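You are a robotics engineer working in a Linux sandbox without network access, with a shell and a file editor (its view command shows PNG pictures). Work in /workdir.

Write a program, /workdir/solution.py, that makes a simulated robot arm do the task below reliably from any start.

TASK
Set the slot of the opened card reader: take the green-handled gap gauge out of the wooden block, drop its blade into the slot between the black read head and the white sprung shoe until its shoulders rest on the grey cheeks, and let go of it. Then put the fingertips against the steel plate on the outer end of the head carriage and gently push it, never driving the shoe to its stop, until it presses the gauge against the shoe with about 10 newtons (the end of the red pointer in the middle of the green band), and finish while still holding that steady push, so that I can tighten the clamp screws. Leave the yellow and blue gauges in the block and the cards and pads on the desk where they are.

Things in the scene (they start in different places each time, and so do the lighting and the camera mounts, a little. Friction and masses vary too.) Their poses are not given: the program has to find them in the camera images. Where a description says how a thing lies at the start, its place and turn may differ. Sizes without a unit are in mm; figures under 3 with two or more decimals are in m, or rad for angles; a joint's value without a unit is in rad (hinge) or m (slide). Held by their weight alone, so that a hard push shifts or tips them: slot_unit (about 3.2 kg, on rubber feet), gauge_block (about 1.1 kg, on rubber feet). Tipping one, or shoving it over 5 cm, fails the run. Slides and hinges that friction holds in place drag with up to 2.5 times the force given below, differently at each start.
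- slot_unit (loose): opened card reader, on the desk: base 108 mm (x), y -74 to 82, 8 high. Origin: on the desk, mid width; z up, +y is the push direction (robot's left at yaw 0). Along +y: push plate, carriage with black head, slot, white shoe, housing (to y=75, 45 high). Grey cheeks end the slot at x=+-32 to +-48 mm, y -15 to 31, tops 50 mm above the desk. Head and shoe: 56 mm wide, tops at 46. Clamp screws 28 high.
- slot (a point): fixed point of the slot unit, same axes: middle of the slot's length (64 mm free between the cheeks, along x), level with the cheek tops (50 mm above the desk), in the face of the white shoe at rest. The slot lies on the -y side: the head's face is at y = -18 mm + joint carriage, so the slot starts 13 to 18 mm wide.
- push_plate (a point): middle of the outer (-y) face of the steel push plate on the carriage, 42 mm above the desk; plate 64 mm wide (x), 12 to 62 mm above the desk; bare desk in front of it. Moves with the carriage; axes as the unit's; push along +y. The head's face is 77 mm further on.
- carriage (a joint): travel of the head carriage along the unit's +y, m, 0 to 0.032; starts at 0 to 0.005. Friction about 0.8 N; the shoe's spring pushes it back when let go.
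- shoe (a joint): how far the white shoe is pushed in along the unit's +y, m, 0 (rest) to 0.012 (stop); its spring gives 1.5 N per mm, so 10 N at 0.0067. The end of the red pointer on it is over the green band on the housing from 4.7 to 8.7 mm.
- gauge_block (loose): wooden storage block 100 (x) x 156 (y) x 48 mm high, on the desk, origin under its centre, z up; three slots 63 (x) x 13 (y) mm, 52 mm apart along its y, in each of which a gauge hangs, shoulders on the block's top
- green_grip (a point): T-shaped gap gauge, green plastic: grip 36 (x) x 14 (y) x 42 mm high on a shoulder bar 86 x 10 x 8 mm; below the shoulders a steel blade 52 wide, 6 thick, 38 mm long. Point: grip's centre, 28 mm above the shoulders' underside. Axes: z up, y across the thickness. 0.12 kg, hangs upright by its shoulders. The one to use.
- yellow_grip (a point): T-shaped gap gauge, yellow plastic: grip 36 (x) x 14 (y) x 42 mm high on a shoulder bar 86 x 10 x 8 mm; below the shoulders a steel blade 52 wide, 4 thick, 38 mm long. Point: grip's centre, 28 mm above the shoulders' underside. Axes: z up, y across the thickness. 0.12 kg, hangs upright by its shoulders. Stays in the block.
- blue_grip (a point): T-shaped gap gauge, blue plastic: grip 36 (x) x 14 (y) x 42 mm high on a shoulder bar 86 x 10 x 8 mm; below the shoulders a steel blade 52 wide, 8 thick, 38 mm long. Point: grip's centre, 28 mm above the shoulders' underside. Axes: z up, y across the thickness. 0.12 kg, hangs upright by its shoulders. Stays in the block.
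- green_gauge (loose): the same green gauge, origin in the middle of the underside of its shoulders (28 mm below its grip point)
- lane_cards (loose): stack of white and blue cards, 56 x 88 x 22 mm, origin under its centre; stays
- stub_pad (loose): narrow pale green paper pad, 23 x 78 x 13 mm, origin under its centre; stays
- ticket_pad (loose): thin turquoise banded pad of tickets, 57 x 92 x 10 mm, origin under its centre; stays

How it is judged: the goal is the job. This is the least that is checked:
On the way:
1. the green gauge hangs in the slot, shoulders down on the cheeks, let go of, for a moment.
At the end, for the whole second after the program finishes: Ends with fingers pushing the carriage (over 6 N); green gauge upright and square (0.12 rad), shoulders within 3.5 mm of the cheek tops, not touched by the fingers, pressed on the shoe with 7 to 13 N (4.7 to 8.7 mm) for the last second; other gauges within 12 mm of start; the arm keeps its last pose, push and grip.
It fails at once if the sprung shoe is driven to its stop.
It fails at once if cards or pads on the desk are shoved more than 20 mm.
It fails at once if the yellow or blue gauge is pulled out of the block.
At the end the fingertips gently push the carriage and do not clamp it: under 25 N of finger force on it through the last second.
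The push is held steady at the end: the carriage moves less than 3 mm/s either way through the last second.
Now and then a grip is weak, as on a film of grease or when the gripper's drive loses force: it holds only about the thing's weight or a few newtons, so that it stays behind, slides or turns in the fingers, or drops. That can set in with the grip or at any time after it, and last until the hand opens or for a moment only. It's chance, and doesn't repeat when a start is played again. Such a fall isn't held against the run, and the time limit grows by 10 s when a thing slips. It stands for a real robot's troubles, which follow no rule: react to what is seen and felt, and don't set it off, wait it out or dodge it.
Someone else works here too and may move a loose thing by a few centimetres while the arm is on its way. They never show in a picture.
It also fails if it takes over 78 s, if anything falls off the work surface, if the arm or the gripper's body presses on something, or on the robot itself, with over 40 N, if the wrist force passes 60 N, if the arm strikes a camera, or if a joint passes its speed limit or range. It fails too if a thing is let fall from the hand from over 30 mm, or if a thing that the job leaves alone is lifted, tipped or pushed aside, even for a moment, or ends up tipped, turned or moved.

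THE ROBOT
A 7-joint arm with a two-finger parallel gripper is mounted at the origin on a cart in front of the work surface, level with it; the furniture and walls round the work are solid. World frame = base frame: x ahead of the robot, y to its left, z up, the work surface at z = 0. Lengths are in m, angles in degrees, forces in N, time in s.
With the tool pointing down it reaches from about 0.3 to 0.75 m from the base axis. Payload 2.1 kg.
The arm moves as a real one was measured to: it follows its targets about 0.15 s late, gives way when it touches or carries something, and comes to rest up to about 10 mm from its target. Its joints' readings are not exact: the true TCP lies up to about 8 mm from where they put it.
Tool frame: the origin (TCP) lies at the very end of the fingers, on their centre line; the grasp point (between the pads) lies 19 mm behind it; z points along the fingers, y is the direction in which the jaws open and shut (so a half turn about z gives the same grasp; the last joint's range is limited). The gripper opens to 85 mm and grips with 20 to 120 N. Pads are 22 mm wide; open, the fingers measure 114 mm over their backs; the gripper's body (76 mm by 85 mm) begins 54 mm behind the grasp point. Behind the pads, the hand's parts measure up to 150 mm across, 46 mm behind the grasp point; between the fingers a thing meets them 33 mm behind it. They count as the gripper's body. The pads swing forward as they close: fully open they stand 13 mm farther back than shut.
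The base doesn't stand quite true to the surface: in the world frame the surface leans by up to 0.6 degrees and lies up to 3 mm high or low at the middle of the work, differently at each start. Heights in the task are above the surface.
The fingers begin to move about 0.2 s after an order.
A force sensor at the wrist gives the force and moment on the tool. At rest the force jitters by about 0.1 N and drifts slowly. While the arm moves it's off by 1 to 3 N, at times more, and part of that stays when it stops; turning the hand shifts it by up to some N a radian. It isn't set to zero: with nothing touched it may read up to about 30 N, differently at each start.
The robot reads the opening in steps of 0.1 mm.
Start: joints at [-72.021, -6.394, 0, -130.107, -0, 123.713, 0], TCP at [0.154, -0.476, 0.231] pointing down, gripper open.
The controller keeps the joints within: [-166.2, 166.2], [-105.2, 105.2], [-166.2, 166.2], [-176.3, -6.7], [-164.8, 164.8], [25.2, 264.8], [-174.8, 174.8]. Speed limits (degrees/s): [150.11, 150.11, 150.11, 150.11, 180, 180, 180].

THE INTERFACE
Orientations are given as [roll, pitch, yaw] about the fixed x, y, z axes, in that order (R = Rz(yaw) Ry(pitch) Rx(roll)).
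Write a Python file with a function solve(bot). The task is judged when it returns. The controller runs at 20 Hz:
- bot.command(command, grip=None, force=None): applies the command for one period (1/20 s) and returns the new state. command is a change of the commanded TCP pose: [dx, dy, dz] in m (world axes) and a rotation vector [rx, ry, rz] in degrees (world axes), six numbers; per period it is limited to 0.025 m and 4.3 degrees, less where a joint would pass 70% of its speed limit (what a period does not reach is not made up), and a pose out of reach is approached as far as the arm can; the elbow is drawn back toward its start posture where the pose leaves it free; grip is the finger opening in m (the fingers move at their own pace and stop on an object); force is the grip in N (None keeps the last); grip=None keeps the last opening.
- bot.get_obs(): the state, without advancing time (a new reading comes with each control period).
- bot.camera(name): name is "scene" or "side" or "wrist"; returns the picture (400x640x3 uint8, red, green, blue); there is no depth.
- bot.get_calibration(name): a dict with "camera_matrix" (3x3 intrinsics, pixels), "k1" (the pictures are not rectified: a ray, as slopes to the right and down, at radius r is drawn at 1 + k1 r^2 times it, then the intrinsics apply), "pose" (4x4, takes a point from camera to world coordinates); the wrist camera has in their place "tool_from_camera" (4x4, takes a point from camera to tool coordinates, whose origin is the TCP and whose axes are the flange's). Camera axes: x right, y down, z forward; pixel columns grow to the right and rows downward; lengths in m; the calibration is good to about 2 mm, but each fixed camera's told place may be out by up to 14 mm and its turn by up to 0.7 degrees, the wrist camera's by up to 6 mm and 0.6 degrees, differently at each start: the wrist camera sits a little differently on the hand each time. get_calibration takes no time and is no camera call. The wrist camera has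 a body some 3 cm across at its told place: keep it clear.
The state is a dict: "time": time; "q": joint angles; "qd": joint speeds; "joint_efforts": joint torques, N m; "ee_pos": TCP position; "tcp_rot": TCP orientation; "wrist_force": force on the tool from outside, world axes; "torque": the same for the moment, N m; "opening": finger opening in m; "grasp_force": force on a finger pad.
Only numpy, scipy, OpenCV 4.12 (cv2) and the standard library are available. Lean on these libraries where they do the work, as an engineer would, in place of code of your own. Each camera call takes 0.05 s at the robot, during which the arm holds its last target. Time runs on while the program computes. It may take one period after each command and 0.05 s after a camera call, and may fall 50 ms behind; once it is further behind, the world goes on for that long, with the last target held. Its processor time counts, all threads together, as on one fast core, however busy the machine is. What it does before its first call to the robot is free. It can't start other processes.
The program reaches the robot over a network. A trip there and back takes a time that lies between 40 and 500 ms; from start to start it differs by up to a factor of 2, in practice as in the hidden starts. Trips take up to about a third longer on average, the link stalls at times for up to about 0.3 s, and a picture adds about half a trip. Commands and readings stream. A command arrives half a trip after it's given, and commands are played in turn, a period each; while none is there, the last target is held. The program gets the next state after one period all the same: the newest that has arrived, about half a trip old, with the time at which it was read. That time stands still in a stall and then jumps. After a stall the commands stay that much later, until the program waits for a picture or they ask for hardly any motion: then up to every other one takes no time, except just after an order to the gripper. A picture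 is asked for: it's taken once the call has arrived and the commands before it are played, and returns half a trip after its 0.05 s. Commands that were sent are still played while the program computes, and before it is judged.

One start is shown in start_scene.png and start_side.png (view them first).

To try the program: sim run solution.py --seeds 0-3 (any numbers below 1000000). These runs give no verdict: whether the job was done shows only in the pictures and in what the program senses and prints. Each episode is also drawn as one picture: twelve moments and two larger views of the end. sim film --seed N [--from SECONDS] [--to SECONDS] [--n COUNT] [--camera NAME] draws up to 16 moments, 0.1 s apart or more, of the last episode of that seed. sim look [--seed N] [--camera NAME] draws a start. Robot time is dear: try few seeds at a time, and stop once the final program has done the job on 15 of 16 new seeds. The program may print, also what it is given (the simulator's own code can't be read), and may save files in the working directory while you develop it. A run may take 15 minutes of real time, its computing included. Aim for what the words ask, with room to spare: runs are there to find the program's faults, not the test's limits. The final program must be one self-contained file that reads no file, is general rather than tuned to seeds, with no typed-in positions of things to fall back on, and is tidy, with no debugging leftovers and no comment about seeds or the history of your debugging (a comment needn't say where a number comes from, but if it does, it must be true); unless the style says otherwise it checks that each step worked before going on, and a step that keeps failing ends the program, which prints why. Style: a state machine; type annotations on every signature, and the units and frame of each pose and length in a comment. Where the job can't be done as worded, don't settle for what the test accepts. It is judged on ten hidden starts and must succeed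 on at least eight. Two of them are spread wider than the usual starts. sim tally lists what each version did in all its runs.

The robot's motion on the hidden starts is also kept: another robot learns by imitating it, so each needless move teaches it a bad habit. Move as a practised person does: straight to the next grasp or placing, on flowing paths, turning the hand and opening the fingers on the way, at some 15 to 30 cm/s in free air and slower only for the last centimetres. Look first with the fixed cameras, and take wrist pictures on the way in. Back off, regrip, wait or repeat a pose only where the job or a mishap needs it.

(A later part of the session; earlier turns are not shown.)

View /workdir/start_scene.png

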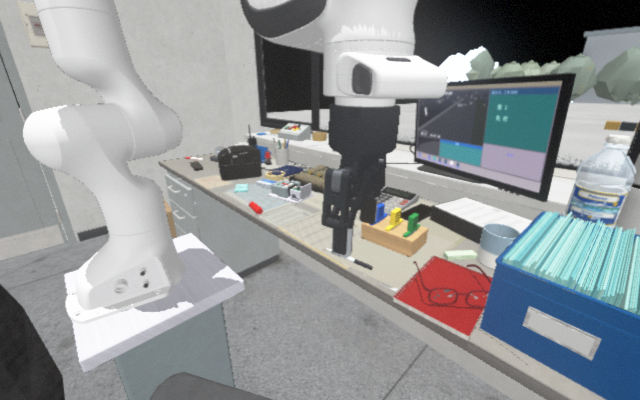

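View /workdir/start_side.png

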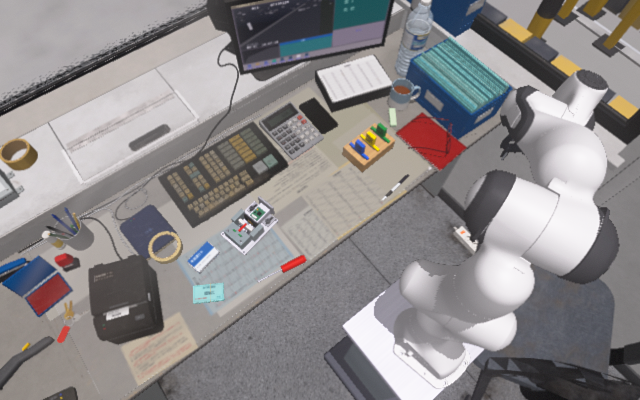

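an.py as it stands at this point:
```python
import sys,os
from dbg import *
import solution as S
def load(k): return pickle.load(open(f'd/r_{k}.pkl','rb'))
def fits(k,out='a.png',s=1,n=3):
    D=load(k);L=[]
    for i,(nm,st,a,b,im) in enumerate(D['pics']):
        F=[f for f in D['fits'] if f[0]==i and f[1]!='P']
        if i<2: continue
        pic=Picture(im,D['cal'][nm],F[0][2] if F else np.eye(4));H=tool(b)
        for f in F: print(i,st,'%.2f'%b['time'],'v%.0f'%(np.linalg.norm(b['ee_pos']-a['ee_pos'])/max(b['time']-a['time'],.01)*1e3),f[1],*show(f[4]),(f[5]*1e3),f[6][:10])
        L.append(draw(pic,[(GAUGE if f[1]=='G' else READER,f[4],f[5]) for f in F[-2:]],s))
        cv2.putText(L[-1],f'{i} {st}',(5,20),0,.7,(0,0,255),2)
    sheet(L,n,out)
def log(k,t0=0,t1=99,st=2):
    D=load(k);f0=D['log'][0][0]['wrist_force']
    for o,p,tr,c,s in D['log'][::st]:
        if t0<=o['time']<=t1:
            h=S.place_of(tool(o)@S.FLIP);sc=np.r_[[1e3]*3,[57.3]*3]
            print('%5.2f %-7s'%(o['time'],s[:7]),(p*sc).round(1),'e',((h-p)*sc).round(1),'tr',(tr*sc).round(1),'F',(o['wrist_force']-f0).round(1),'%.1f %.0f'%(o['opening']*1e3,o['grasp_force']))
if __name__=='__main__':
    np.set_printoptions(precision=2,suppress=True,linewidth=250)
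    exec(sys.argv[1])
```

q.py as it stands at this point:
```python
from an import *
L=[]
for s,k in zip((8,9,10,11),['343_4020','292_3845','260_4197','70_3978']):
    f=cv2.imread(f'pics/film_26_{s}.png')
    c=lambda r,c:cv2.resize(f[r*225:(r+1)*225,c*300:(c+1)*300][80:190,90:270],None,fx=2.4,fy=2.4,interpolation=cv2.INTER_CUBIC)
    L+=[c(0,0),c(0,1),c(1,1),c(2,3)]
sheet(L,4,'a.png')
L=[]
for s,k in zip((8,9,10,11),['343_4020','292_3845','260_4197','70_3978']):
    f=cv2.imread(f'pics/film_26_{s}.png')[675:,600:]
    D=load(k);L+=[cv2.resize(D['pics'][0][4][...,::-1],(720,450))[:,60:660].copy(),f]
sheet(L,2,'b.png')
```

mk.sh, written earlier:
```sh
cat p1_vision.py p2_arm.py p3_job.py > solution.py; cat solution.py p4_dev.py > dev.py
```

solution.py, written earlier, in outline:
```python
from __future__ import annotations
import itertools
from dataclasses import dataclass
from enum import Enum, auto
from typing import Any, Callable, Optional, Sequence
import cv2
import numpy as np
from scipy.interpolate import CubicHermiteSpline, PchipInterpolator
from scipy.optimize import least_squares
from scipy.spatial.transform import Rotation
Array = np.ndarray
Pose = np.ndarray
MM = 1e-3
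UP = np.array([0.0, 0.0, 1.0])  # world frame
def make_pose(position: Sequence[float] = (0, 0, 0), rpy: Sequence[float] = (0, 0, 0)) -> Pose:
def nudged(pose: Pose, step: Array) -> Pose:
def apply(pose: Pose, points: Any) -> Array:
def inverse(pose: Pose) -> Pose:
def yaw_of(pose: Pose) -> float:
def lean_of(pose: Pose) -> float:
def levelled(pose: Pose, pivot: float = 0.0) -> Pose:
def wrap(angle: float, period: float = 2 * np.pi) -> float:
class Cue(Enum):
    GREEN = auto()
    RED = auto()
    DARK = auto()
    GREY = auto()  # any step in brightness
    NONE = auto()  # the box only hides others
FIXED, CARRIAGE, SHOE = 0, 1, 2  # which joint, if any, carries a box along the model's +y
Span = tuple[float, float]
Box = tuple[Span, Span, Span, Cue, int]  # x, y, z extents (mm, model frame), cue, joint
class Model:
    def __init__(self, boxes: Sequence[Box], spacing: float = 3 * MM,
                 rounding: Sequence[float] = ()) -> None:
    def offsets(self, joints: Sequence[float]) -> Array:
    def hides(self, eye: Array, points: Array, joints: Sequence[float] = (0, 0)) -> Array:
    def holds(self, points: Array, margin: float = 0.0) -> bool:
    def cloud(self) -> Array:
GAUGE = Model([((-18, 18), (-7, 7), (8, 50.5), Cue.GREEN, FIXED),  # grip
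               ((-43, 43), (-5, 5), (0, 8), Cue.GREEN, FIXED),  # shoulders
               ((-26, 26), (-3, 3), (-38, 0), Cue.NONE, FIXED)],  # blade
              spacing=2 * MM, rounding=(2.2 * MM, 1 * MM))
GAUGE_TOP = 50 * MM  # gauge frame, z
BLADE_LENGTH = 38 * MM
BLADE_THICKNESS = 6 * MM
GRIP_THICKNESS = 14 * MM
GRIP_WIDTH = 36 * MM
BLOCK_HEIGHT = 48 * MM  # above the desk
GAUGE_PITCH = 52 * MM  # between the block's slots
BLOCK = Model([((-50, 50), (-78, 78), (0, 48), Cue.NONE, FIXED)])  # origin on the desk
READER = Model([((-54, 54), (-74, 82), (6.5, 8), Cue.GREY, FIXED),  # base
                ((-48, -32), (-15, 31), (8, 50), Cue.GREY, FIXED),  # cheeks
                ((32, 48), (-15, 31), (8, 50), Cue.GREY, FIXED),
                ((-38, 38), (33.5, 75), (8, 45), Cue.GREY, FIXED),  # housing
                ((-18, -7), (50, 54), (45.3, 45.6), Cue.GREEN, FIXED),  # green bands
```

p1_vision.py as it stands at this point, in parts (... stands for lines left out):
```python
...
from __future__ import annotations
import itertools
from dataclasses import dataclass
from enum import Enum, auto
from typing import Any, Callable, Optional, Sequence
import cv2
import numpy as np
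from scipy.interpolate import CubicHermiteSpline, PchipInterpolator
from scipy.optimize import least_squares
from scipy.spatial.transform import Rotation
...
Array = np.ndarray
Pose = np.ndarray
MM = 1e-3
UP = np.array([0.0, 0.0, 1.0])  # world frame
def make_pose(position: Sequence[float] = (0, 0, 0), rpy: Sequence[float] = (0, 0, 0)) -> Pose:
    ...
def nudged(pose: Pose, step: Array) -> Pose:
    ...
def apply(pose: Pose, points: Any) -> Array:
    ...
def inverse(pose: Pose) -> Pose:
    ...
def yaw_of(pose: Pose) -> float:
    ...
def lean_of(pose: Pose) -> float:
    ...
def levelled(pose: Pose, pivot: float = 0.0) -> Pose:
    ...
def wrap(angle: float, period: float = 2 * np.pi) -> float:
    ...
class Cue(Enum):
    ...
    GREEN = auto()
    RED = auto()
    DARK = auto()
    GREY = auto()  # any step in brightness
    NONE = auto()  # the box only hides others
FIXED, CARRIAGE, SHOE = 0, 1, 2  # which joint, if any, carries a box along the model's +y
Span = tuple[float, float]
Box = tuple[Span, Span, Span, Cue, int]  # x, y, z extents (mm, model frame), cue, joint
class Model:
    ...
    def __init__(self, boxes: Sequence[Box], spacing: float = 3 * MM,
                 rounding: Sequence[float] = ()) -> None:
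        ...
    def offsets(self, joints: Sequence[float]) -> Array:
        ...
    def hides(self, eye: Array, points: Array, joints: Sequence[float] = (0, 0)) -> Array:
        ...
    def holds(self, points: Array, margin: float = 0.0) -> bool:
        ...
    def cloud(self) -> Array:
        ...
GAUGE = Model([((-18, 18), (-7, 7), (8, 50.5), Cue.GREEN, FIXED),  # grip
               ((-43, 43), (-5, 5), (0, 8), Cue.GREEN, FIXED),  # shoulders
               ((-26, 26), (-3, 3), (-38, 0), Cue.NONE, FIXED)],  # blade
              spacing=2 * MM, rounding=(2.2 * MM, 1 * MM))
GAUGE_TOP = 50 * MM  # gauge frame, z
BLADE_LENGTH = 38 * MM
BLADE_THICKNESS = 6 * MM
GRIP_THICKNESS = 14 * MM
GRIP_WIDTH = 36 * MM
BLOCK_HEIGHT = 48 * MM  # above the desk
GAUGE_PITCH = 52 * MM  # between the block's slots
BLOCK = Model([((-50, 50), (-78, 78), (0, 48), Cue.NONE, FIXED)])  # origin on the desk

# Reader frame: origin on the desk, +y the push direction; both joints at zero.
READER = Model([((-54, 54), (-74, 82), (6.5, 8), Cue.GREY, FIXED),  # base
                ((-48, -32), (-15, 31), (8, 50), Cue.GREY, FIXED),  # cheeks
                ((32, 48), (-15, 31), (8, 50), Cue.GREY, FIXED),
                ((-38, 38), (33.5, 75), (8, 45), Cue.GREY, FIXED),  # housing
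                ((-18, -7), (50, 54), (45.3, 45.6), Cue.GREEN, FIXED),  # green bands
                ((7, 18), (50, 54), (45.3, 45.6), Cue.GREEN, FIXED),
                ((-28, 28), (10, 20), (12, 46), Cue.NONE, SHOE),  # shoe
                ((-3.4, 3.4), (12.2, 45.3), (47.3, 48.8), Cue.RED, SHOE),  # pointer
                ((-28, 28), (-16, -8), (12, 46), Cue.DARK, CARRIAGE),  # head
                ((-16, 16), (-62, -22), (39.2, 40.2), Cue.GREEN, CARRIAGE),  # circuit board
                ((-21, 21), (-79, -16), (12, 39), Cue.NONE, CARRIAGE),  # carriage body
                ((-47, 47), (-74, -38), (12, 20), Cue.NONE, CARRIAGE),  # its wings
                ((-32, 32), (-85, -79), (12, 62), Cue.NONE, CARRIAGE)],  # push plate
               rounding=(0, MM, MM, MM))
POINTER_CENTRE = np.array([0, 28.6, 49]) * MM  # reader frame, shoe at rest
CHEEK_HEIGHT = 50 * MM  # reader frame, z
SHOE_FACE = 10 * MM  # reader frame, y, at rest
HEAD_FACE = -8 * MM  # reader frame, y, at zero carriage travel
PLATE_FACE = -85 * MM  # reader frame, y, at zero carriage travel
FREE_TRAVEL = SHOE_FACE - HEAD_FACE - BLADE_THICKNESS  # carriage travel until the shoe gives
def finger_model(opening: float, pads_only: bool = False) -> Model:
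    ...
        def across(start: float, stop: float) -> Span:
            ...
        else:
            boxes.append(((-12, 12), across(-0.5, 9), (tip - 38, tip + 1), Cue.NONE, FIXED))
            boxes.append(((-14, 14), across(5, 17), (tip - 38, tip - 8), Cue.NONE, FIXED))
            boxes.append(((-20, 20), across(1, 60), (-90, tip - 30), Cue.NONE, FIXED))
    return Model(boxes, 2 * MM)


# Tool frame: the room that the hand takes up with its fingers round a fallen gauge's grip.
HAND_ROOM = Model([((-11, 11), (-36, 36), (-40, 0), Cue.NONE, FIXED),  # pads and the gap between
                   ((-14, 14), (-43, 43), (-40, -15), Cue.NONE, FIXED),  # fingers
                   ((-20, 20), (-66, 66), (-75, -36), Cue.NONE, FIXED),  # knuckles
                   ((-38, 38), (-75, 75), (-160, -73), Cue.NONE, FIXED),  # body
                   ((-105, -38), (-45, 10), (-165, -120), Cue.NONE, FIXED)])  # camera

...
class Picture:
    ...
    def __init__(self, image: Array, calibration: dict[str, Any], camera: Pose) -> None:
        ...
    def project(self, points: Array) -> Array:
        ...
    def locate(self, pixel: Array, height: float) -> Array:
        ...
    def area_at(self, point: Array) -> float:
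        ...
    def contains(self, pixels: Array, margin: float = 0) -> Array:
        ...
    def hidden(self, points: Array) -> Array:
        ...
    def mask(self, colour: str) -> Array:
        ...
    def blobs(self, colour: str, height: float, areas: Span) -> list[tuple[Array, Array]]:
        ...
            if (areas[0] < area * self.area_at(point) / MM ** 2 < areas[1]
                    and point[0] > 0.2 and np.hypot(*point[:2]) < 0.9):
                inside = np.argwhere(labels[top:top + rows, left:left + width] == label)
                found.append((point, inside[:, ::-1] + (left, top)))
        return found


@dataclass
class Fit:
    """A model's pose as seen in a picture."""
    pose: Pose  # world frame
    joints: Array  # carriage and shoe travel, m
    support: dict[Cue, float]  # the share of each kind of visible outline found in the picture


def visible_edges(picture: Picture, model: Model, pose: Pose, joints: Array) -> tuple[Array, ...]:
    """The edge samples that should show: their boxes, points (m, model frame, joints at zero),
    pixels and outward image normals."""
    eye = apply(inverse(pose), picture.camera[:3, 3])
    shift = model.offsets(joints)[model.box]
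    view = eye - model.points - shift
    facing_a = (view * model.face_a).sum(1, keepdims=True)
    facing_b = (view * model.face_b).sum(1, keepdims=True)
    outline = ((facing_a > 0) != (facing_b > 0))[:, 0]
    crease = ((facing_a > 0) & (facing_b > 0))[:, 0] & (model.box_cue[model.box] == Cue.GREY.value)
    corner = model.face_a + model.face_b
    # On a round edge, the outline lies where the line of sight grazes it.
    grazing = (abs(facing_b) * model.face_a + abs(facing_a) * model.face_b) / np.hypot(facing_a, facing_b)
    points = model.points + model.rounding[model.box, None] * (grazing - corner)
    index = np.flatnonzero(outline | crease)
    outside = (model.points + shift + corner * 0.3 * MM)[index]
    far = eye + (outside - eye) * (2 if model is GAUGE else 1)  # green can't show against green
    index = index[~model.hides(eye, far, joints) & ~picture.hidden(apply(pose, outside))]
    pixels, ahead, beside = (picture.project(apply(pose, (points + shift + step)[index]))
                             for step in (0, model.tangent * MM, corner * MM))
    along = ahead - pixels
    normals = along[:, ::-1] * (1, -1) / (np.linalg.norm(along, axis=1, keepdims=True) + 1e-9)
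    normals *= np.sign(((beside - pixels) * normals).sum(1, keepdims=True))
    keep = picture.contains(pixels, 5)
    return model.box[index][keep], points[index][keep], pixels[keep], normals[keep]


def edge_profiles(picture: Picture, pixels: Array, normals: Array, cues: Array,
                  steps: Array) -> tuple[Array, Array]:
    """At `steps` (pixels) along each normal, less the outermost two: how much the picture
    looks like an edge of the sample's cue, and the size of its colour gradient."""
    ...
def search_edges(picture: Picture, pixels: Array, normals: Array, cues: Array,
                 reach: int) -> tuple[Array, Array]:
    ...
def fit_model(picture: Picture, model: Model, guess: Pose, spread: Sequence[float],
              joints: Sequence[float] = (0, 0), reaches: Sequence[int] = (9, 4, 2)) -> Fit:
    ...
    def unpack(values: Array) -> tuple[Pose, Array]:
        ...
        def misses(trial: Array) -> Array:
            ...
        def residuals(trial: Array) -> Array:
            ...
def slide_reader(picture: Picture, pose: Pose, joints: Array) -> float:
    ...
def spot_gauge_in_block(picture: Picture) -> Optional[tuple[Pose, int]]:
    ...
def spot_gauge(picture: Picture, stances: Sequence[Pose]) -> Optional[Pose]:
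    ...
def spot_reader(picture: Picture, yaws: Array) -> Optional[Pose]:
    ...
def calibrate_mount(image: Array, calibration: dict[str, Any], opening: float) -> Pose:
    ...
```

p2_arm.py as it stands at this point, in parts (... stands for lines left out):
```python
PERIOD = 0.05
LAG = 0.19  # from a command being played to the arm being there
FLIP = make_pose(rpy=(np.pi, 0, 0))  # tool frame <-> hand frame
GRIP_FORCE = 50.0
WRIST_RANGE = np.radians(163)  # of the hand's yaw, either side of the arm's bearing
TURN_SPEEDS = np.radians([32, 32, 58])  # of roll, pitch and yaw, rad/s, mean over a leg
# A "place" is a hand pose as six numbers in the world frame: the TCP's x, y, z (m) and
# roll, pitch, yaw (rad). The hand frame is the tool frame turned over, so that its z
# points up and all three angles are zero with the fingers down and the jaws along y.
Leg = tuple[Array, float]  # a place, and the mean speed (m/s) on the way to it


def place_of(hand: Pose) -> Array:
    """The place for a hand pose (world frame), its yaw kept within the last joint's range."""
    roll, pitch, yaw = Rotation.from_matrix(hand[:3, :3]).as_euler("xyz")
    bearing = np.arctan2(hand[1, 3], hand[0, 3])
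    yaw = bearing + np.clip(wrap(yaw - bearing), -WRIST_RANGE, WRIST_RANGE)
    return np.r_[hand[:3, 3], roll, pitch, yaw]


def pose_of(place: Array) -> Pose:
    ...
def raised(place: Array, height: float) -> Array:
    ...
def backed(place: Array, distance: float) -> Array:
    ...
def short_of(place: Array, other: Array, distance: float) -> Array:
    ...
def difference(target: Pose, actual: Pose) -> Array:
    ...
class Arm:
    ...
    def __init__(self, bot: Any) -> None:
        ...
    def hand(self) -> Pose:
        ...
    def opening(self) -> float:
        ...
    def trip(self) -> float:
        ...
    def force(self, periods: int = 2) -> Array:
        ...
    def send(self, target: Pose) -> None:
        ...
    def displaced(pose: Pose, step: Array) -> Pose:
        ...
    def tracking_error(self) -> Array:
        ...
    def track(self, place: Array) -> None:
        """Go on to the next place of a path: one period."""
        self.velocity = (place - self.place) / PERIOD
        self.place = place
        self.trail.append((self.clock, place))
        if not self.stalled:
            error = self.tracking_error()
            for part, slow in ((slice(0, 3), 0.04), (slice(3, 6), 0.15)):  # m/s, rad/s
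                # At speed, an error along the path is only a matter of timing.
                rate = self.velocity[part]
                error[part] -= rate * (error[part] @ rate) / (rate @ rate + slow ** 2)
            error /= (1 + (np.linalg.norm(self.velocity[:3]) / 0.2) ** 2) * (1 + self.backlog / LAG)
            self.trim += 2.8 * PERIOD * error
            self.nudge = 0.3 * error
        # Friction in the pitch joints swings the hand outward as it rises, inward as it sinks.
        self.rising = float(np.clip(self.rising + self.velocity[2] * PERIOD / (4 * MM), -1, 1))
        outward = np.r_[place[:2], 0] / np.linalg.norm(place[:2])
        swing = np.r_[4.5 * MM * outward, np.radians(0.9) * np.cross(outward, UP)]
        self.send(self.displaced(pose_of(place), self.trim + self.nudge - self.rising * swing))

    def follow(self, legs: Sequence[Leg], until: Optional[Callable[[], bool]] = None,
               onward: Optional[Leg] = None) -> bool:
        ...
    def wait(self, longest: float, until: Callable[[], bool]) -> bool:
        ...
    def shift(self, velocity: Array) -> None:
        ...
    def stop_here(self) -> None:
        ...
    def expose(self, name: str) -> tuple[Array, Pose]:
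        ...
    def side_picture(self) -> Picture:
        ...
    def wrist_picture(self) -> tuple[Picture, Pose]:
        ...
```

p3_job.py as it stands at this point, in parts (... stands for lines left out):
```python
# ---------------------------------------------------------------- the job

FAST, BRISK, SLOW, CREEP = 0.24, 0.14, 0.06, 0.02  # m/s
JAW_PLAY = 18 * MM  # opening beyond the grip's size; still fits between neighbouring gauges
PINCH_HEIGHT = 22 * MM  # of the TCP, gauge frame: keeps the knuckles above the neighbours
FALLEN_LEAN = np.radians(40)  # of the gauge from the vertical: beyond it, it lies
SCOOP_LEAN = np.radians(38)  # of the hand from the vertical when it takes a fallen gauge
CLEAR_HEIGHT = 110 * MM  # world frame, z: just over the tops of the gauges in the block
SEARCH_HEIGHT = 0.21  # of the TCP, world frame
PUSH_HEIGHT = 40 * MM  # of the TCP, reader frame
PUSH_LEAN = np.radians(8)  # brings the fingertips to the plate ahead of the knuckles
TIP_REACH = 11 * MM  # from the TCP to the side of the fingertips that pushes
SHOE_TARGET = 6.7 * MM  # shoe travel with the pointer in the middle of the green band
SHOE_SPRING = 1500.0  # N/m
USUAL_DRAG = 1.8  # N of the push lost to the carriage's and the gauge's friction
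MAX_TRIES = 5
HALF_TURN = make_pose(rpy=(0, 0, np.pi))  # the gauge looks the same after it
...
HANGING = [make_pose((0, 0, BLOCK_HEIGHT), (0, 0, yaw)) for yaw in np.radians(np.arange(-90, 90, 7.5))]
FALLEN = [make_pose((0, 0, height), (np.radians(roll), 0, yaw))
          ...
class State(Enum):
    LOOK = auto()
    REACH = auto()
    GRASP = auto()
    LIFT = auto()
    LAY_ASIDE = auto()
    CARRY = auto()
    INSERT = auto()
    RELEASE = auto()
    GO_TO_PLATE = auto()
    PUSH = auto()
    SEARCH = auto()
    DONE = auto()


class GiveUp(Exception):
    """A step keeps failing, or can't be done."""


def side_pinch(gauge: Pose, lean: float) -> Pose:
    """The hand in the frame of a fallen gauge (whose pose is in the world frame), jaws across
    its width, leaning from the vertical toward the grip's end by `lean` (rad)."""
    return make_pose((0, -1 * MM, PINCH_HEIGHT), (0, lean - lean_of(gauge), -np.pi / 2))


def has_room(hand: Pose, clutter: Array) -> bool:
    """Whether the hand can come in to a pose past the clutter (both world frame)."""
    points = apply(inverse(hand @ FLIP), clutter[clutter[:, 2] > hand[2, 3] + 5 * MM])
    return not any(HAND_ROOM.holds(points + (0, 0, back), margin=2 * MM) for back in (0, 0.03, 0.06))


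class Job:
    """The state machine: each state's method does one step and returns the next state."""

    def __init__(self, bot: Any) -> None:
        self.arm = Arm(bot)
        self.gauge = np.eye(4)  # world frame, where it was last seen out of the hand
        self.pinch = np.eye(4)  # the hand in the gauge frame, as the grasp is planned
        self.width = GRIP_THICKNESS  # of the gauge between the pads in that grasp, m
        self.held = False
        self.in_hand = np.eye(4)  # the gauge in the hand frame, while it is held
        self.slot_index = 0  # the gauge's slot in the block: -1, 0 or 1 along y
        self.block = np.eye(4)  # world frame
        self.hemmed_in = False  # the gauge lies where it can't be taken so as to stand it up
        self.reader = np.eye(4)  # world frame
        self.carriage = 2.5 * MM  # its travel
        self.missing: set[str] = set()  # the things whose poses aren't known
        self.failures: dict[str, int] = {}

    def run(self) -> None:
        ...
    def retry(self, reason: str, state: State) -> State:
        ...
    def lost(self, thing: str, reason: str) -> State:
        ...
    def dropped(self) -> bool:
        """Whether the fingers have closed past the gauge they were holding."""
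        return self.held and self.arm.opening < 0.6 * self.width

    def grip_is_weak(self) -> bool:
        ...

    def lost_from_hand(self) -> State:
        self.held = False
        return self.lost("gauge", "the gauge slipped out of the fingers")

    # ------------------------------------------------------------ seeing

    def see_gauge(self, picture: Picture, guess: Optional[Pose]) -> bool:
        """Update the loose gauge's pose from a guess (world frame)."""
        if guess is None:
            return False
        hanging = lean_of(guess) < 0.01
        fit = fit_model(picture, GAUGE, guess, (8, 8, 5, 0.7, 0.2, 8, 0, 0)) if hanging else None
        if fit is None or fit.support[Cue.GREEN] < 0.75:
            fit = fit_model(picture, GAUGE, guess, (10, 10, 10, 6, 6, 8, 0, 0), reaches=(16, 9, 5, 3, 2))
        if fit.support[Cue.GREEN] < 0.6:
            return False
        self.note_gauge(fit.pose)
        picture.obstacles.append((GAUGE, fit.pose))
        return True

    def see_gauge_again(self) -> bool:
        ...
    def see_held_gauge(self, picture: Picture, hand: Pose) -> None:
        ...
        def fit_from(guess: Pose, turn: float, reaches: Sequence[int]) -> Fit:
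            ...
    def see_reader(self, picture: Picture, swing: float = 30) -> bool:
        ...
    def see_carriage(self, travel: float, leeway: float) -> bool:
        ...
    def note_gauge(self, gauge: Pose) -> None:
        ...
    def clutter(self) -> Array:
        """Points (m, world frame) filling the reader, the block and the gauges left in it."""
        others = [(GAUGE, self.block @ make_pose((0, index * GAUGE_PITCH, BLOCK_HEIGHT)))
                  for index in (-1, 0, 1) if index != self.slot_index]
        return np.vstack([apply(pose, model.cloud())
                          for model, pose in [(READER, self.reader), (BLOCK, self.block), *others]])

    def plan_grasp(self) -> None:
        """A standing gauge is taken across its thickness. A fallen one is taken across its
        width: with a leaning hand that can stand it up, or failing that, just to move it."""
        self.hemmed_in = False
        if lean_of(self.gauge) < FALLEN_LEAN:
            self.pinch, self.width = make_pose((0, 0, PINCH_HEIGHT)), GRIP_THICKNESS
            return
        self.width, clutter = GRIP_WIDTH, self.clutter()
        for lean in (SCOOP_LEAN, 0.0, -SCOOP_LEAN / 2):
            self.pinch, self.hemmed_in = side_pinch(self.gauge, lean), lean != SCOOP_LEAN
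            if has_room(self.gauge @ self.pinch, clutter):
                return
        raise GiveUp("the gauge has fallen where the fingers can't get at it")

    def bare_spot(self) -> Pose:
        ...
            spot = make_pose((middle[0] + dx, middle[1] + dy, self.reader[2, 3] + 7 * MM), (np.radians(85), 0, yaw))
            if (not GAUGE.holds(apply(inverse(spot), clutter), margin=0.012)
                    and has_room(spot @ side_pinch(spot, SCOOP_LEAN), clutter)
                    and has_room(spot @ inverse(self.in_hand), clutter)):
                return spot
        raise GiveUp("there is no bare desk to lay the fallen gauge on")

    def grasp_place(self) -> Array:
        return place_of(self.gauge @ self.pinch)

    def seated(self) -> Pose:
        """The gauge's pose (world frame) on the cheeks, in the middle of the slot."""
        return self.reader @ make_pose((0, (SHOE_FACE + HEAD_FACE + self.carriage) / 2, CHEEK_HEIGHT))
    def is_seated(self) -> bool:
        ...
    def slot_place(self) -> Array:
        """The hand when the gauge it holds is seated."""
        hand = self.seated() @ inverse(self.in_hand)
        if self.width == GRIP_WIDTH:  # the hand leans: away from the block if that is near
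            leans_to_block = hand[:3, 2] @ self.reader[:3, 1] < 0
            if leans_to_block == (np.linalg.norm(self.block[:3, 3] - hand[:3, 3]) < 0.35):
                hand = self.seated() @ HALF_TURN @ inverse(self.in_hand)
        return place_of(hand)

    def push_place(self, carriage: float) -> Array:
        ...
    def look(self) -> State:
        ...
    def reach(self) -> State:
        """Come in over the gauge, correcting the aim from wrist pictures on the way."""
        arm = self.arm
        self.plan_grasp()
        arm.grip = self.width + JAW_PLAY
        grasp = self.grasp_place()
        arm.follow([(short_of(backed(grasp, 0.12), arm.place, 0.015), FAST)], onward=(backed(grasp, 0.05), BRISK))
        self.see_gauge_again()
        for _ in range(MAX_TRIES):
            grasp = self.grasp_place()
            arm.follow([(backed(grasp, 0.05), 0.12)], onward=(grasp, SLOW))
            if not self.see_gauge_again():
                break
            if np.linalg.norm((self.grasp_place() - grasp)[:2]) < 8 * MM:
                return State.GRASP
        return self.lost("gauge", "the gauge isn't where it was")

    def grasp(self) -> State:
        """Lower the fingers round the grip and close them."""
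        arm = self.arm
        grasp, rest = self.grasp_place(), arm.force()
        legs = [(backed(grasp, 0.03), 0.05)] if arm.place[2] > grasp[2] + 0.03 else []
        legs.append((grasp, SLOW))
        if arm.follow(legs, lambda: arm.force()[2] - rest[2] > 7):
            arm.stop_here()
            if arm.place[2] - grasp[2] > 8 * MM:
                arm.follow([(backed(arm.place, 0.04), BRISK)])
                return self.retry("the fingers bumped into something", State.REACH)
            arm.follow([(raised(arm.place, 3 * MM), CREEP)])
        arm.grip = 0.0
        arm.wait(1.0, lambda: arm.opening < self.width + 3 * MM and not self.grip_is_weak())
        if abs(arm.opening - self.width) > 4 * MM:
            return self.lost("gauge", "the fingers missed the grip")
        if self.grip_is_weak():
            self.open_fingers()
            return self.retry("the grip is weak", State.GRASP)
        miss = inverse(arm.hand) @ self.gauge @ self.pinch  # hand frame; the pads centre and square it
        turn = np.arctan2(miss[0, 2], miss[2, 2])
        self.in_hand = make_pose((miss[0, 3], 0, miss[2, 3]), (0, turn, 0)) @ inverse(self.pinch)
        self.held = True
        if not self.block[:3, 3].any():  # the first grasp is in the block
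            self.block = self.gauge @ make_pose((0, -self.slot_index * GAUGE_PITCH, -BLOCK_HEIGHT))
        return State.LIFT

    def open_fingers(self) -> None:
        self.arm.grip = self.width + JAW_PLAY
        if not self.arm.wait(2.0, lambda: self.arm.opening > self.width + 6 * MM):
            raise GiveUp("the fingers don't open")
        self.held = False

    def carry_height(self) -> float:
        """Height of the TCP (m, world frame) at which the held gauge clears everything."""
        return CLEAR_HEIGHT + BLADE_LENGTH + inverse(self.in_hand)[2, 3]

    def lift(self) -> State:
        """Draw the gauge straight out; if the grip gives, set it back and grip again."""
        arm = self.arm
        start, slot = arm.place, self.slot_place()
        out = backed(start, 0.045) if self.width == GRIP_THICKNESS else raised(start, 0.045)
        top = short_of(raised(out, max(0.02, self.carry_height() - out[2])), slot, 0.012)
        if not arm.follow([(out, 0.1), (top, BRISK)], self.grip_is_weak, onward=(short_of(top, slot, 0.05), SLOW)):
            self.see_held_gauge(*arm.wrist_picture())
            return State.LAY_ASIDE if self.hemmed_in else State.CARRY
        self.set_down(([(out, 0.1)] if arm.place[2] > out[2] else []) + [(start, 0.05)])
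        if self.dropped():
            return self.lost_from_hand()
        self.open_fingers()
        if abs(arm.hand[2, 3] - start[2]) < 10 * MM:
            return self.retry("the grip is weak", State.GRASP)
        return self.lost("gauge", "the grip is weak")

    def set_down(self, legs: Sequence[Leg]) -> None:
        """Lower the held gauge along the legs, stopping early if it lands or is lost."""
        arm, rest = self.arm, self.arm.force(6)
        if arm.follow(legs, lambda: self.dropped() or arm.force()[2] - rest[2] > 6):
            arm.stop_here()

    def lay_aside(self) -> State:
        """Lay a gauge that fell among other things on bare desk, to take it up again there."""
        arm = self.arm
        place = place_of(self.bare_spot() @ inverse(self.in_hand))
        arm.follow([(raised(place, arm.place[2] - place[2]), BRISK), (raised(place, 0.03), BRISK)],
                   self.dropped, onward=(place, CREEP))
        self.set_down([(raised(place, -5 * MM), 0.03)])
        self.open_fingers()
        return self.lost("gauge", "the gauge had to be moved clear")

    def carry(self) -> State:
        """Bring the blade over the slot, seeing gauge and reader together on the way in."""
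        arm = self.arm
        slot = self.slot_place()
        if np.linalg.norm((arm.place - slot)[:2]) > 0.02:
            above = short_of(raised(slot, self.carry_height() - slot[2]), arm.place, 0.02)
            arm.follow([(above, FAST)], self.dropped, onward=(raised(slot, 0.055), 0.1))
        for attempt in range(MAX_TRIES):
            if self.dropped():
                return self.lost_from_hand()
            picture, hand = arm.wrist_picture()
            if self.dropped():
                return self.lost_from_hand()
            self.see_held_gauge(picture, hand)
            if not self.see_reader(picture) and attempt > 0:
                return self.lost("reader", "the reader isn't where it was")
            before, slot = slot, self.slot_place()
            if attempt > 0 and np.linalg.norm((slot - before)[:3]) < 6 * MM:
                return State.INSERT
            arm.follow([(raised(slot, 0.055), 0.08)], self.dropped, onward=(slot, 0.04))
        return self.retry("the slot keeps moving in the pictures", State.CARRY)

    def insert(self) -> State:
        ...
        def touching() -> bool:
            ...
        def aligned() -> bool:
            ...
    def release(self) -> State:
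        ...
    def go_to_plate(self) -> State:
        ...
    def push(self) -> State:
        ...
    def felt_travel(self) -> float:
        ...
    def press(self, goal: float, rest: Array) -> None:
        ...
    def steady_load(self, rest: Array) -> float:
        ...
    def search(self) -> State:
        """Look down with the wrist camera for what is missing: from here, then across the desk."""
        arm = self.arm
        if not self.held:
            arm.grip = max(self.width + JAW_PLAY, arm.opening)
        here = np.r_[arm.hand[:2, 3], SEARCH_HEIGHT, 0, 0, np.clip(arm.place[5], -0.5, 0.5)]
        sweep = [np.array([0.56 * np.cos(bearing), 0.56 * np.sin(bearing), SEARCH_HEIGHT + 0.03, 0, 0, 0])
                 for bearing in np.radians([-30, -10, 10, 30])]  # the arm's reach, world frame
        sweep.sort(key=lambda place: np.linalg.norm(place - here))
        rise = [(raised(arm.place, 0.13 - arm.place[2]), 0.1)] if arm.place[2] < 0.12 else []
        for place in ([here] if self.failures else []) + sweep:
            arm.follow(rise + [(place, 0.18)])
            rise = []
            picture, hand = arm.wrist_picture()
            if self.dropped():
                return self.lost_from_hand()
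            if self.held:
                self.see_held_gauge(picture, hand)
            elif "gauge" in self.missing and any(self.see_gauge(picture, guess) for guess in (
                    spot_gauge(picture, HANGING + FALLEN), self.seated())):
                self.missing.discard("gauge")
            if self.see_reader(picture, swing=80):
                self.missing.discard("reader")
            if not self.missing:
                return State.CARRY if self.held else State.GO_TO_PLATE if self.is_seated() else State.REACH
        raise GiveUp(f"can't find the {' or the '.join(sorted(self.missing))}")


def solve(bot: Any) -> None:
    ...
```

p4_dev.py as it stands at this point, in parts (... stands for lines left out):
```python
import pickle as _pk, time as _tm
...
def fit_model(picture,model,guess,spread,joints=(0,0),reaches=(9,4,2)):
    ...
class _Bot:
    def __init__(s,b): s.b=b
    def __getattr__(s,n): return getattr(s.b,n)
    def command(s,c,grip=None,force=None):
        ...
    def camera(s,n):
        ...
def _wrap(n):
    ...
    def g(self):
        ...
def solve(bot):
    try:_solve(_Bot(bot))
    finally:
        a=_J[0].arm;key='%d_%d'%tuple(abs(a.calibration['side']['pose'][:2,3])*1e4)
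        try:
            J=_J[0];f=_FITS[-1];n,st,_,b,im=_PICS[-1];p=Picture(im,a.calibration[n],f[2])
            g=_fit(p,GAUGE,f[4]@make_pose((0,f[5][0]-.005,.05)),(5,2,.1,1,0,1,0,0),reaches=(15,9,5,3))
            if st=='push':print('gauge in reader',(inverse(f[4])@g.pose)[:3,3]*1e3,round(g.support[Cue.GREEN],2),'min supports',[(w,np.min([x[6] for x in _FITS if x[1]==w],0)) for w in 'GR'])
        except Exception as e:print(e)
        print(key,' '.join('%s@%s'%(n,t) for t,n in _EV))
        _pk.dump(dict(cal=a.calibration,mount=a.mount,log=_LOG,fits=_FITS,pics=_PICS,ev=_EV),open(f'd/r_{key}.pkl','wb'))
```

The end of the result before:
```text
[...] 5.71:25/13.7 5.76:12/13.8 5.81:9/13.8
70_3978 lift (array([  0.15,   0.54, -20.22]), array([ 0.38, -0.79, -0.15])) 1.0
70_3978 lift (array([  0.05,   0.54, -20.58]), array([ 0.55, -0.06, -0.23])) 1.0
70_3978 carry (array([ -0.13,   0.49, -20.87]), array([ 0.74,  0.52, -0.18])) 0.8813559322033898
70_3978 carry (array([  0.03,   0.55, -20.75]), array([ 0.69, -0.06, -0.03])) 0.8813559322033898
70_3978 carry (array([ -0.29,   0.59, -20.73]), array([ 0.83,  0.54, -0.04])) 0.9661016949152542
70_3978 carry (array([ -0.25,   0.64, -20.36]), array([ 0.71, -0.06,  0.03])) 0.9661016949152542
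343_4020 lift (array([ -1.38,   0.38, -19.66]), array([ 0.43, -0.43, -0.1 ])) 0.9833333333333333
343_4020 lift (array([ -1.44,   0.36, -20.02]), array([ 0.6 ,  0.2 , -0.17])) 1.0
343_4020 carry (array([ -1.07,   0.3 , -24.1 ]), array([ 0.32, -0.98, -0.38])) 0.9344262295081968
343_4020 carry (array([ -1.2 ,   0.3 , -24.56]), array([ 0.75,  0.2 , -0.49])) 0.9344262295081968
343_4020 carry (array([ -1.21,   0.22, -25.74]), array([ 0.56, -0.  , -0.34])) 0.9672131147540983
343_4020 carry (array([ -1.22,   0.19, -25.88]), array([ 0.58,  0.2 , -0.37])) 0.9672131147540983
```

```bash
cd /workdir; cat > ed.py <<'E'
import re
def sub(f,a,b,n=1):
    s=open(f).read();assert s.count(a)>=1,(f,a)
    if n==1: assert s.count(a)==1,(f,a,s.count(a))
    open(f,'w').write(s.replace(a,b))
def between(f,a,b,new):
    s=open(f).read();i=s.index(a);j=s.index(b,i);open(f,'w').write(s[:i]+new+s[j:])
E
cat > e1.py <<'E'
from ed import *
V,A,J='p1_vision.py','p2_arm.py','p3_job.py'
between(V,"# Tool frame: the room that","\n\n# ------",'''def hand_room(opening: float) -> Model:
    """The room (tool frame) that the hand takes up at an opening (m), the gap included."""
    half = opening / 2 / MM
    return Model([((-11, 11), (-half - 9, half + 9), (-40, 0), Cue.NONE, FIXED),  # pads
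                  ((-14, 14), (-half - 16, half + 16), (-40, -15), Cue.NONE, FIXED),  # fingers
                  ((-20, 20), (-half / 2 - 53, half / 2 + 53), (-75, -36), Cue.NONE, FIXED),  # knuckles
                  ((-38, 38), (-75, 75), (-160, -73), Cue.NONE, FIXED),  # body
                  ((-105, -38), (-45, 10), (-165, -120), Cue.NONE, FIXED)])  # camera
''')
sub(V,"GRIP_WIDTH = 36 * MM\n","GRIP_WIDTH = 36 * MM\nSHOULDER_HEIGHT = 8 * MM\n")
sub(A,'''def place_of(hand''','''class GiveUp(Exception):
    """A step keeps failing, or can't be done."""


def place_of(hand''')
sub(A,'''            self.nudge = 0.3 * error
''','''            self.nudge = 0.3 * error
            if np.linalg.norm(self.trim[:3]) > 0.06 or np.linalg.norm(self.trim[3:]) > 0.35:  # m, rad
                raise GiveUp("the arm can't follow its path")
''')
between(J,"class GiveUp","class Job:",'''@dataclass
class Grasp:
    """A way of holding the gauge."""
    hand: Pose  # gauge frame
    width: float  # of the gauge between the pads, m
    stands_it_up: bool = True  # else it only serves to move a fallen gauge to bare desk

    def fits(self, gauge: Pose, clutter: Array) -> bool:
        """Whether the hand can come in to a gauge past the clutter (both world frame)."""
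        hand = gauge @ self.hand
        wrist = apply(hand, (0, 0, WRIST_LENGTH))
        if lean_of(hand) > SCOOP_LEAN + 0.05 or not WRIST_REACH[0] < np.hypot(*wrist[:2]) < WRIST_REACH[1]:
            return False
        points = apply(inverse(hand @ FLIP), clutter[clutter[:, 2] > hand[2, 3] + 5 * MM])
        room = hand_room(self.width + JAW_PLAY)
        return not any(room.holds(points + (0, 0, back), margin=2 * MM) for back in (0, 0.03, 0.06))


UPRIGHT_GRASP = Grasp(make_pose((0, 0, PINCH_HEIGHT)), GRIP_THICKNESS)


def grasps_of_fallen(gauge: Pose) -> list[Grasp]:
    """Grasps of a lying gauge (pose in the world frame), the best first: across the grip's
    width with the hand leaning toward its end, then more upright, then by a shoulder's end."""
    across = [Grasp(make_pose((0, -1 * MM, PINCH_HEIGHT), (0, lean - lean_of(gauge), -np.pi / 2)),
                    GRIP_WIDTH, stands_it_up=lean == SCOOP_LEAN) for lean in (SCOOP_LEAN, 0.0, -SCOOP_LEAN / 2)]
    ends = [Grasp(make_pose((x * MM, -2 * MM, SHOULDER_HEIGHT / 2), (-np.pi / 2, 0, 0)) @ make_pose(rpy=(0, tilt, 0)) @ turn,
                  SHOULDER_HEIGHT, stands_it_up=False)
            for tilt in (0, 0.35, -0.35) for x in (-39, 39) for turn in (np.eye(4), HALF_TURN)]
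    return across + [end for end in ends if abs(yaw_of(gauge @ end.hand)) <= np.pi / 2]


''')
sub(J,"CLEAR_HEIGHT = 110 * MM  # world frame, z: just over the tops of the gauges in the block\n",
"""WRIST_LENGTH = 0.39  # from the TCP back to the arm's wrist
WRIST_REACH = (0.35, 0.68)  # of the arm's wrist, level distance from the base axis
CARRY_MARGIN = 35 * MM  # under the blade: the arm sags, and the gauge may slide down the pads
""")
between(J,"        self.pinch = np.eye(4)","        self.held = False","        self.hold = UPRIGHT_GRASP  # the grasp that is planned or in use\n")
sub(J,"        self.hemmed_in = False  # the gauge lies where it can't be taken so as to stand it up\n","")
between(J,"    def plan_grasp","    def grasp_place",'''    def plan_grasp(self) -> Grasp:
        if lean_of(self.gauge) < FALLEN_LEAN:
            return UPRIGHT_GRASP
        clutter = self.clutter()
        for grasp in grasps_of_fallen(self.gauge):
            if grasp.fits(self.gauge, clutter):
                return grasp
        raise GiveUp("the gauge has fallen where the fingers can't get at it")

    def bare_spot(self) -> Pose:
        """A pose (world frame) on the desk between block and reader, in which the held gauge
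        can be laid down and then taken up by the leaning hand."""
        middle, clutter = (self.block[:3, 3] + self.reader[:3, 3]) / 2, self.clutter()
        offsets = sorted(itertools.product((0, -0.045, 0.04, -0.09), (0, -0.04, 0.04)), key=np.linalg.norm)
        yaws = sorted(np.radians(np.arange(-180, 180, 30)), key=lambda yaw: abs(wrap(yaw - yaw_of(self.gauge))))
        laying = Grasp(inverse(self.in_hand), self.hold.width)
        for (dx, dy), yaw in itertools.product(offsets, yaws):
            spot = make_pose((middle[0] + dx, middle[1] + dy, self.reader[2, 3] + 7 * MM), (np.radians(85), 0, yaw))
            if (not GAUGE.holds(apply(inverse(spot), clutter), margin=0.012) and laying.fits(spot, clutter)
                    and all(grasps_of_fallen(spot)[0].fits(spot @ make_pose((slip, 0, 0)), clutter)
                            for slip in (-5 * MM, 5 * MM))):
                return spot
        raise GiveUp("there is no bare desk to lay the fallen gauge on")

''')
s=open(J).read()
s=s.replace("self.pinch","self.hold.hand").replace("self.width == GRIP_WIDTH:","self.hold is not UPRIGHT_GRASP:").replace("self.width == GRIP_THICKNESS","self.hold is UPRIGHT_GRASP").replace("self.width","self.hold.width").replace("        self.plan_grasp()\n","        self.hold = self.plan_grasp()\n")
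s=s.replace("> 4 * MM:\n            return self.lost(\"gauge\", \"the fingers missed","> 5 * MM:\n            return self.lost(\"gauge\", \"the fingers missed").replace("self.hold.width + 3 * MM and not","self.hold.width + 5 * MM and not")
open(J,'w').write(s)
between(J,"    def carry_height","    def set_down",'''    def carry_height(self) -> float:
        """Height of the TCP (m, world frame) at which the held gauge clears the other gauges."""
        tops = self.block[2, 3] + BLOCK_HEIGHT + GAUGE_TOP
        return tops + CARRY_MARGIN + BLADE_LENGTH + inverse(self.in_hand)[2, 3]

    def lift(self) -> State:
        """Draw the gauge straight out; if the grip gives early on, set it back and grip again."""
        arm = self.arm
        start, slot = arm.place, self.slot_place()
        out = backed(start, 0.045) if self.hold is UPRIGHT_GRASP else raised(start, 0.045)
        top = raised(out, max(0.02, self.carry_height() - out[2]))

        def rise() -> float:  # m, world frame
            return float(arm.hand[2, 3] - start[2])

        def giving() -> bool:
            return self.dropped() or (self.grip_is_weak() and rise() < 20 * MM)

        if not self.hold.stands_it_up:
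            if not arm.follow([(out, SLOW), (top, BRISK)], giving):
                return State.LAY_ASIDE
        elif not arm.follow([(out, 0.1), (short_of(top, slot, 0.02), 0.18)], giving,
                            onward=(short_of(top, slot, 0.1), BRISK)):
            return State.CARRY
        if not self.dropped():
            self.set_down(([(out, 0.1)] if arm.place[2] > out[2] else []) + [(start, 0.05)])
        if self.dropped():
            return self.lost_from_hand()
        if rise() > 30 * MM:  # the blade didn't find its slot again
            return self.retry("the grip gave for a moment", State.LIFT)
        self.open_fingers()
        if self.hold is UPRIGHT_GRASP:
            return self.retry("the grip is weak", State.GRASP)
        return self.lost("gauge", "the grip is weak")

''')
sub(J,'''            above = short_of(raised(slot, self.carry_height() - slot[2]), arm.place, 0.02)
            arm.follow([(above, FAST)], self.dropped, onward=(raised(slot, 0.055), 0.1))
''','''            above = short_of(raised(slot, 0.095), arm.place, 0.02)
            crest = 0.4 * arm.place + 0.6 * above  # past the block
            crest[2] = max(self.carry_height(), above[2])
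            arm.follow([(crest, FAST), (above, 0.18)], self.dropped, onward=(raised(slot, 0.055), 0.1))
''')
sub(J,'''    def see_gauge(self, picture: Picture, guess: Optional[Pose]) -> bool:
        """Update the loose gauge's pose from a guess (world frame)."""''','''    def see_gauge(self, picture: Picture, guess: Optional[Pose], least_support: float = 0.6) -> bool:
        """Update the loose gauge's pose from a guess (world frame)."""''')
sub(J,'''        if fit.support[Cue.GREEN] < 0.6:
            return False
        self.note_gauge''','''        if fit.support[Cue.GREEN] < least_support:
            return False
        self.note_gauge''')
sub(J,"any(self.see_gauge(picture, guess) for guess in (","any(self.see_gauge(picture, guess, 0.7) for guess in (")
D='p4_dev.py'
sub(D,"        print(key,","""        f0=_LOG[0][0]['wrist_force']
        print('peakF',{s:round(max(np.linalg.norm(l[0]['wrist_force']-f0) for l in _LOG if l[4]==s)) for s in dict.fromkeys(l[4] for l in _LOG)},'weak',[(round(l[0]['time'],2),round(l[0]['grasp_force'])) for l in _LOG if l[4] in('lift','carry','insert','lay_aside') and l[0]['grasp_force']<35][:12],'end',round(a.clock,1))
        print(key,""")
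E
python3 e1.py; sh mk.sh; cat > q.py <<'E'
from an import *
from solution import *
from collections import Counter
rng=np.random.default_rng(0)
for f in sorted(glob.glob('d/r_*.pkl')):
    k=f[4:-4];D=load(k);n,st,a,b,im=D['pics'][0];p=S.Picture(im,D['cal'][n],np.array(D['cal'][n]['pose']))
    g=S.spot_gauge_in_block(p);r=S.spot_reader(p,np.radians(np.arange(-88,89,4)))
    if g is None or r is None: print(k,'none');continue
    J=Job.__new__(Job);J.reader=r;J.slot_index=g[1];J.block=g[0]@make_pose((0,-g[1]*.052,-.048));cl=J.clutter();C=Counter();tm=0
    while sum(C.values())<40:
        c=g[0][:2,3]+(r[:2,3]-g[0][:2,3])*rng.uniform(0,1.2)+rng.normal(0,.04,2)
        J.gauge=make_pose((*c,.007),(np.radians(85),0,rng.uniform(-3.14,3.14)))
        if GAUGE.holds(apply(inverse(J.gauge),cl),.003):continue
        t=time.process_time()
        try:
            J.hold=J.plan_grasp()
            if J.hold.stands_it_up:C['scoop']+=1;continue
            J.in_hand=inverse(J.hold.hand);J.bare_spot();C['aside%d'%(J.hold.width*1e3)]+=1
        except GiveUp as e:C[str(e)[:12]]+=1
        tm=max(tm,time.process_time()-t)
    print(k,round(np.linalg.norm(J.block[:2,3]-r[:2,3]),3),dict(C),round(tm,2))
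E
python3 q.py
```

```text
Traceback (most recent call last):
  File "/workdir/q.py", line 16, in <module>
    J.hold=J.plan_grasp()
           ~~~~~~~~~~~~^^
  File "/workdir/solution.py", line 899, in plan_grasp
    if grasp.fits(self.gauge, clutter):
       ~~~~~~~~~~^^^^^^^^^^^^^^^^^^^^^
  File "/workdir/solution.py", line 741, in fits
    room = hand_room(self.hold.width + JAW_PLAY)
                     ^^^^^^^^^
AttributeError: 'Grasp' object has no attribute 'hold'
```

```bash
cd /workdir; sed -i 's/room = hand_room(self.hold.width/room = hand_room(self.width/' p3_job.py; sh mk.sh; python3 q.py
```

```text
175_4021 0.557 {'scoop': 15, 'aside36': 25} 0.09
260_4197 0.231 {'there is no ': 34, 'the gauge ha': 3, 'scoop': 3} 0.16
266_3927 0.454 {'aside36': 24, 'scoop': 14, 'aside8': 1, 'the gauge ha': 1} 0.1
283_3798 0.2 {'there is no ': 14, 'aside36': 17, 'scoop': 3, 'aside8': 4, 'the gauge ha': 2} 0.19
292_3845 0.267 {'the gauge ha': 8, 'aside8': 11, 'aside36': 17, 'scoop': 3, 'there is no ': 1} 0.26
318_4021 0.388 {'aside36': 27, 'scoop': 6, 'aside8': 7} 0.2
343_4020 0.351 {'aside36': 28, 'aside8': 9, 'scoop': 3} 0.67
39_3904 0.403 {'aside36': 22, 'aside8': 6, 'scoop': 12} 0.15
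70_3978 0.424 {'scoop': 12, 'aside36': 20, 'aside8': 8} 0.09
90_3989 0.251 {'there is no ': 31, 'the gauge ha': 7, 'scoop': 2} 0.16
```

```bash
cd /workdir; sed -i 's/WRIST_REACH = (0.35, 0.68)/WRIST_REACH = (0.32, 0.70)/; s/itertools.product((0, -0.045, 0.04, -0.09), (0, -0.04, 0.04))/itertools.product((0, -0.04, 0.04, -0.08, -0.115), (0, -0.04, 0.04))/; s/np.arange(-180, 180, 30)), key=lambda yaw/np.arange(-180, 180, 20)), key=lambda yaw/' p3_job.py; sh mk.sh; python3 q.py
```

```bash
cd /workdir; (cat dev.py hook.py; echo "_PLAN={'39':('carry',14),'90':('carry',3),'175':('carry',28),'318':('carry',18)}") > devh.py; sim run devh.py --seeds 0,1,3,4; sim tally | tail -2
```

```text
175_4021 0.557 {'scoop': 18, 'aside36': 22} 0.13
260_4197 0.231 {'aside36': 17, 'aside8': 18, 'there is no ': 1, 'scoop': 3, 'the gauge ha': 1} 0.37
266_3927 0.454 {'aside36': 20, 'scoop': 18, 'aside8': 1, 'the gauge ha': 1} 0.12
283_3798 0.2 {'aside8': 13, 'aside36': 23, 'scoop': 4} 0.32
292_3845 0.267 {'the gauge ha': 8, 'aside8': 12, 'aside36': 17, 'scoop': 3} 0.29
318_4021 0.388 {'aside36': 22, 'scoop': 12, 'aside8': 6} 0.21
343_4020 0.351 {'aside36': 28, 'aside8': 9, 'scoop': 3} 0.41
39_3904 0.403 {'aside36': 21, 'aside8': 6, 'scoop': 13} 0.24
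70_3978 0.424 {'scoop': 16, 'aside36': 17, 'aside8': 7} 0.13
90_3989 0.251 {'aside8': 14, 'aside36': 18, 'the gauge ha': 5, 'scoop': 3} 0.38
```

```text
seed 0: ran (55.21 s, 0.19 s of it while the program computed)
  peaks (forces smoothed over 0.04 s; joint_speed as a share of its limit): {'wrist_N': 11.14, 'joint_speed': 0.7}
  printed:
    seen in hand [ -1.28   0.   -19.23   0.     0.14  16.91]
    6.7 s: the gauge slipped out of the fingers
    seen in hand [ -21.28   -0.      2.17   86.07    0.   -268.61]
    22.4 s: the gauge had to be moved clear
    seen in hand [-21.63   0.     0.23  85.14   0.    89.54]
    34.4 s: the gauge had to be moved clear
    seen in hand [-14.87   0.   -19.15  43.62   0.    89.54]
    Stopped: the arm can't follow its path.
    peakF {'reach': 5, 'grasp': 24, 'lift': 13, 'carry': 5, 'search': 4, 'lay_aside': 11, 'insert': 5, 'release': 8, 'go_to_plate': 4} weak [(5.37, 21), (5.42, 11), (6.27, 0), (6.32, 0), (6.37, 0), (6.42, 0), (6.47, 0), (6.52, 0), (6.57, 0), (6.62, 0), (6.67, 0), (6.72, 0)] end 53.8
    39_3904 look@0.0 reach@0.3 grasp@3.1 lift@4.4 carry@5.3 search@6.7 reach@7.2 grasp@11.6 lift@12.9 lay_aside@14.7 search@22.4 reach@25.3 grasp@28.1 lift@29.4 lay_aside@31.2 search@34.4 reach@37.0 grasp@39.6 lift@40.9 carry@42.2 insert@47.2 release@48.9 go_to_plate@49.8
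seed 1: ran (29.37 s, 0.12 s of it while the program computed)
  peaks (forces smoothed over 0.04 s; joint_speed as a share of its limit): {'wrist_N': 29.93, 'joint_speed': 0.69}
  printed:
    seen in hand [ -1.58   0.   -20.05   0.     0.11  16.91]
    6.7 s: the gauge slipped out of the fingers
    seen in hand [-19.36   0.    -9.7   49.72   0.    89.54]
    Holding: shoe in by 6.6 mm (9.9 N), push 12.7 N.
    gauge in reader [ 0.12 13.84 50.04] 0.91 min supports [('G', array([0.96, 0.  , 0.  , 0.  ])), ('R', array([0.5 , 0.  , 0.64, 0.34]))]
    peakF {'reach': 4, 'grasp': 42, 'lift': 5, 'carry': 5, 'search': 5, 'insert': 5, 'release': 6, 'go_to_plate': 3, 'push': 13} weak [(6.29, 18), (6.34, 0), (6.39, 0), (6.44, 0), (6.49, 0), (6.54, 0), (6.59, 0), (6.64, 0), (6.69, 0), (6.74, 0)] end 28.0
    318_4021 look@0.0 reach@0.2 grasp@3.0 lift@4.3 carry@5.2 search@6.7 reach@7.1 grasp@10.2 lift@11.6 carry@12.8 insert@16.6 release@18.4 go_to_plate@19.3 push@23.9
seed 3: ran (54.38 s, 0.35 s of it while the program computed)
  peaks (forces smoothed over 0.04 s; joint_speed as a share of its limit): {'wrist_N': 18.87, 'joint_speed': 0.51}; upsets: ['slot_unit was moved 25 mm at 2.8 s']
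  printed:
    seen in hand [ -1.17   0.   -18.88   0.     0.1   16.91]
    6.1 s: the gauge slipped out of the fingers
    17.0 s: the grip is weak
    seen in hand [ -19.53   -0.     -0.46   85.81    0.   -268.61]
    seen in hand [ -20.01   -0.      2.82   89.02    0.   -268.61]
    31.0 s: the gauge had to be moved clear
    seen in hand [ -18.74   -0.    -13.22   50.19    0.   -268.61]
    Holding: shoe in by 6.0 mm (9.0 N), push 11.8 N.
    gauge in reader [ 3.55 13.46 50.03] 0.89 min supports [('G', array([0., 0., 0., 0.])), ('R', array([0.  , 0.  , 0.18, 0.12]))]
    peakF {'reach': 2, 'grasp': 15, 'lift': 13, 'carry': 3, 'search': 18, 'lay_aside': 8, 'insert': 3, 'release': 6, 'go_to_plate': 2, 'push': 12} weak [(5.62, 0), (5.67, 0), (5.72, 0), (5.77, 0), (5.82, 0), (5.87, 0), (5.92, 0), (5.97, 0), (6.02, 0), (6.07, 0), (16.52, 8), (16.57, 8)] end 53.0
    90_3989 look@0.0 reach@0.3 grasp@3.0 lift@4.3 carry@5.2 search@6.1 reach@11.0 grasp@14.9 lift@16.3 search@17.0 reach@21.0 grasp@24.5 lift@25.9 lay_aside@27.6 search@31.0 reach@34.6 grasp@37.9 lift@39.3 carry@40.6 insert@44.3 release@46.1 go_to_plate@47.0 push@49.9
seed 4: stopped at 6.81 s: the force at the wrist passed 60 N (6.81 s)
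  peaks (forces smoothed over 0.04 s; joint_speed as a share of its limit): {'wrist_N': 60.2, 'joint_speed': 0.3}
  printed:
    6.1 s: the grip is weak
    seen in hand [ -0.83   0.   -21.83   0.     0.13  16.91]
    peakF {'reach': 3, 'grasp': 62, 'lift': 29} weak [(4.95, 6), (5.0, 4), (5.05, 4), (5.1, 4), (5.15, 3), (5.2, 3), (5.25, 3), (5.3, 3), (5.35, 2), (5.4, 3), (5.45, 3), (5.5, 0)] end 6.8
    175_4021 look@0.0 reach@0.3 grasp@3.1 lift@4.7 grasp@6.1
seed 0 drawn, picture: /workdir/pics/film_40_0.png
seed 1 drawn, picture: /workdir/pics/film_40_1.png
seed 3 drawn, picture: /workdir/pics/film_40_3.png
seed 4 drawn, picture: /workdir/pics/film_40_4.png
4 run
version 9, devh.py: 4 runs, on seeds 0-1,3-4; peak wrist force 60 N, highest fall 101 mm, largest shift of a thing to be left alone 0 mm
The program as it stands hasn't run.
```

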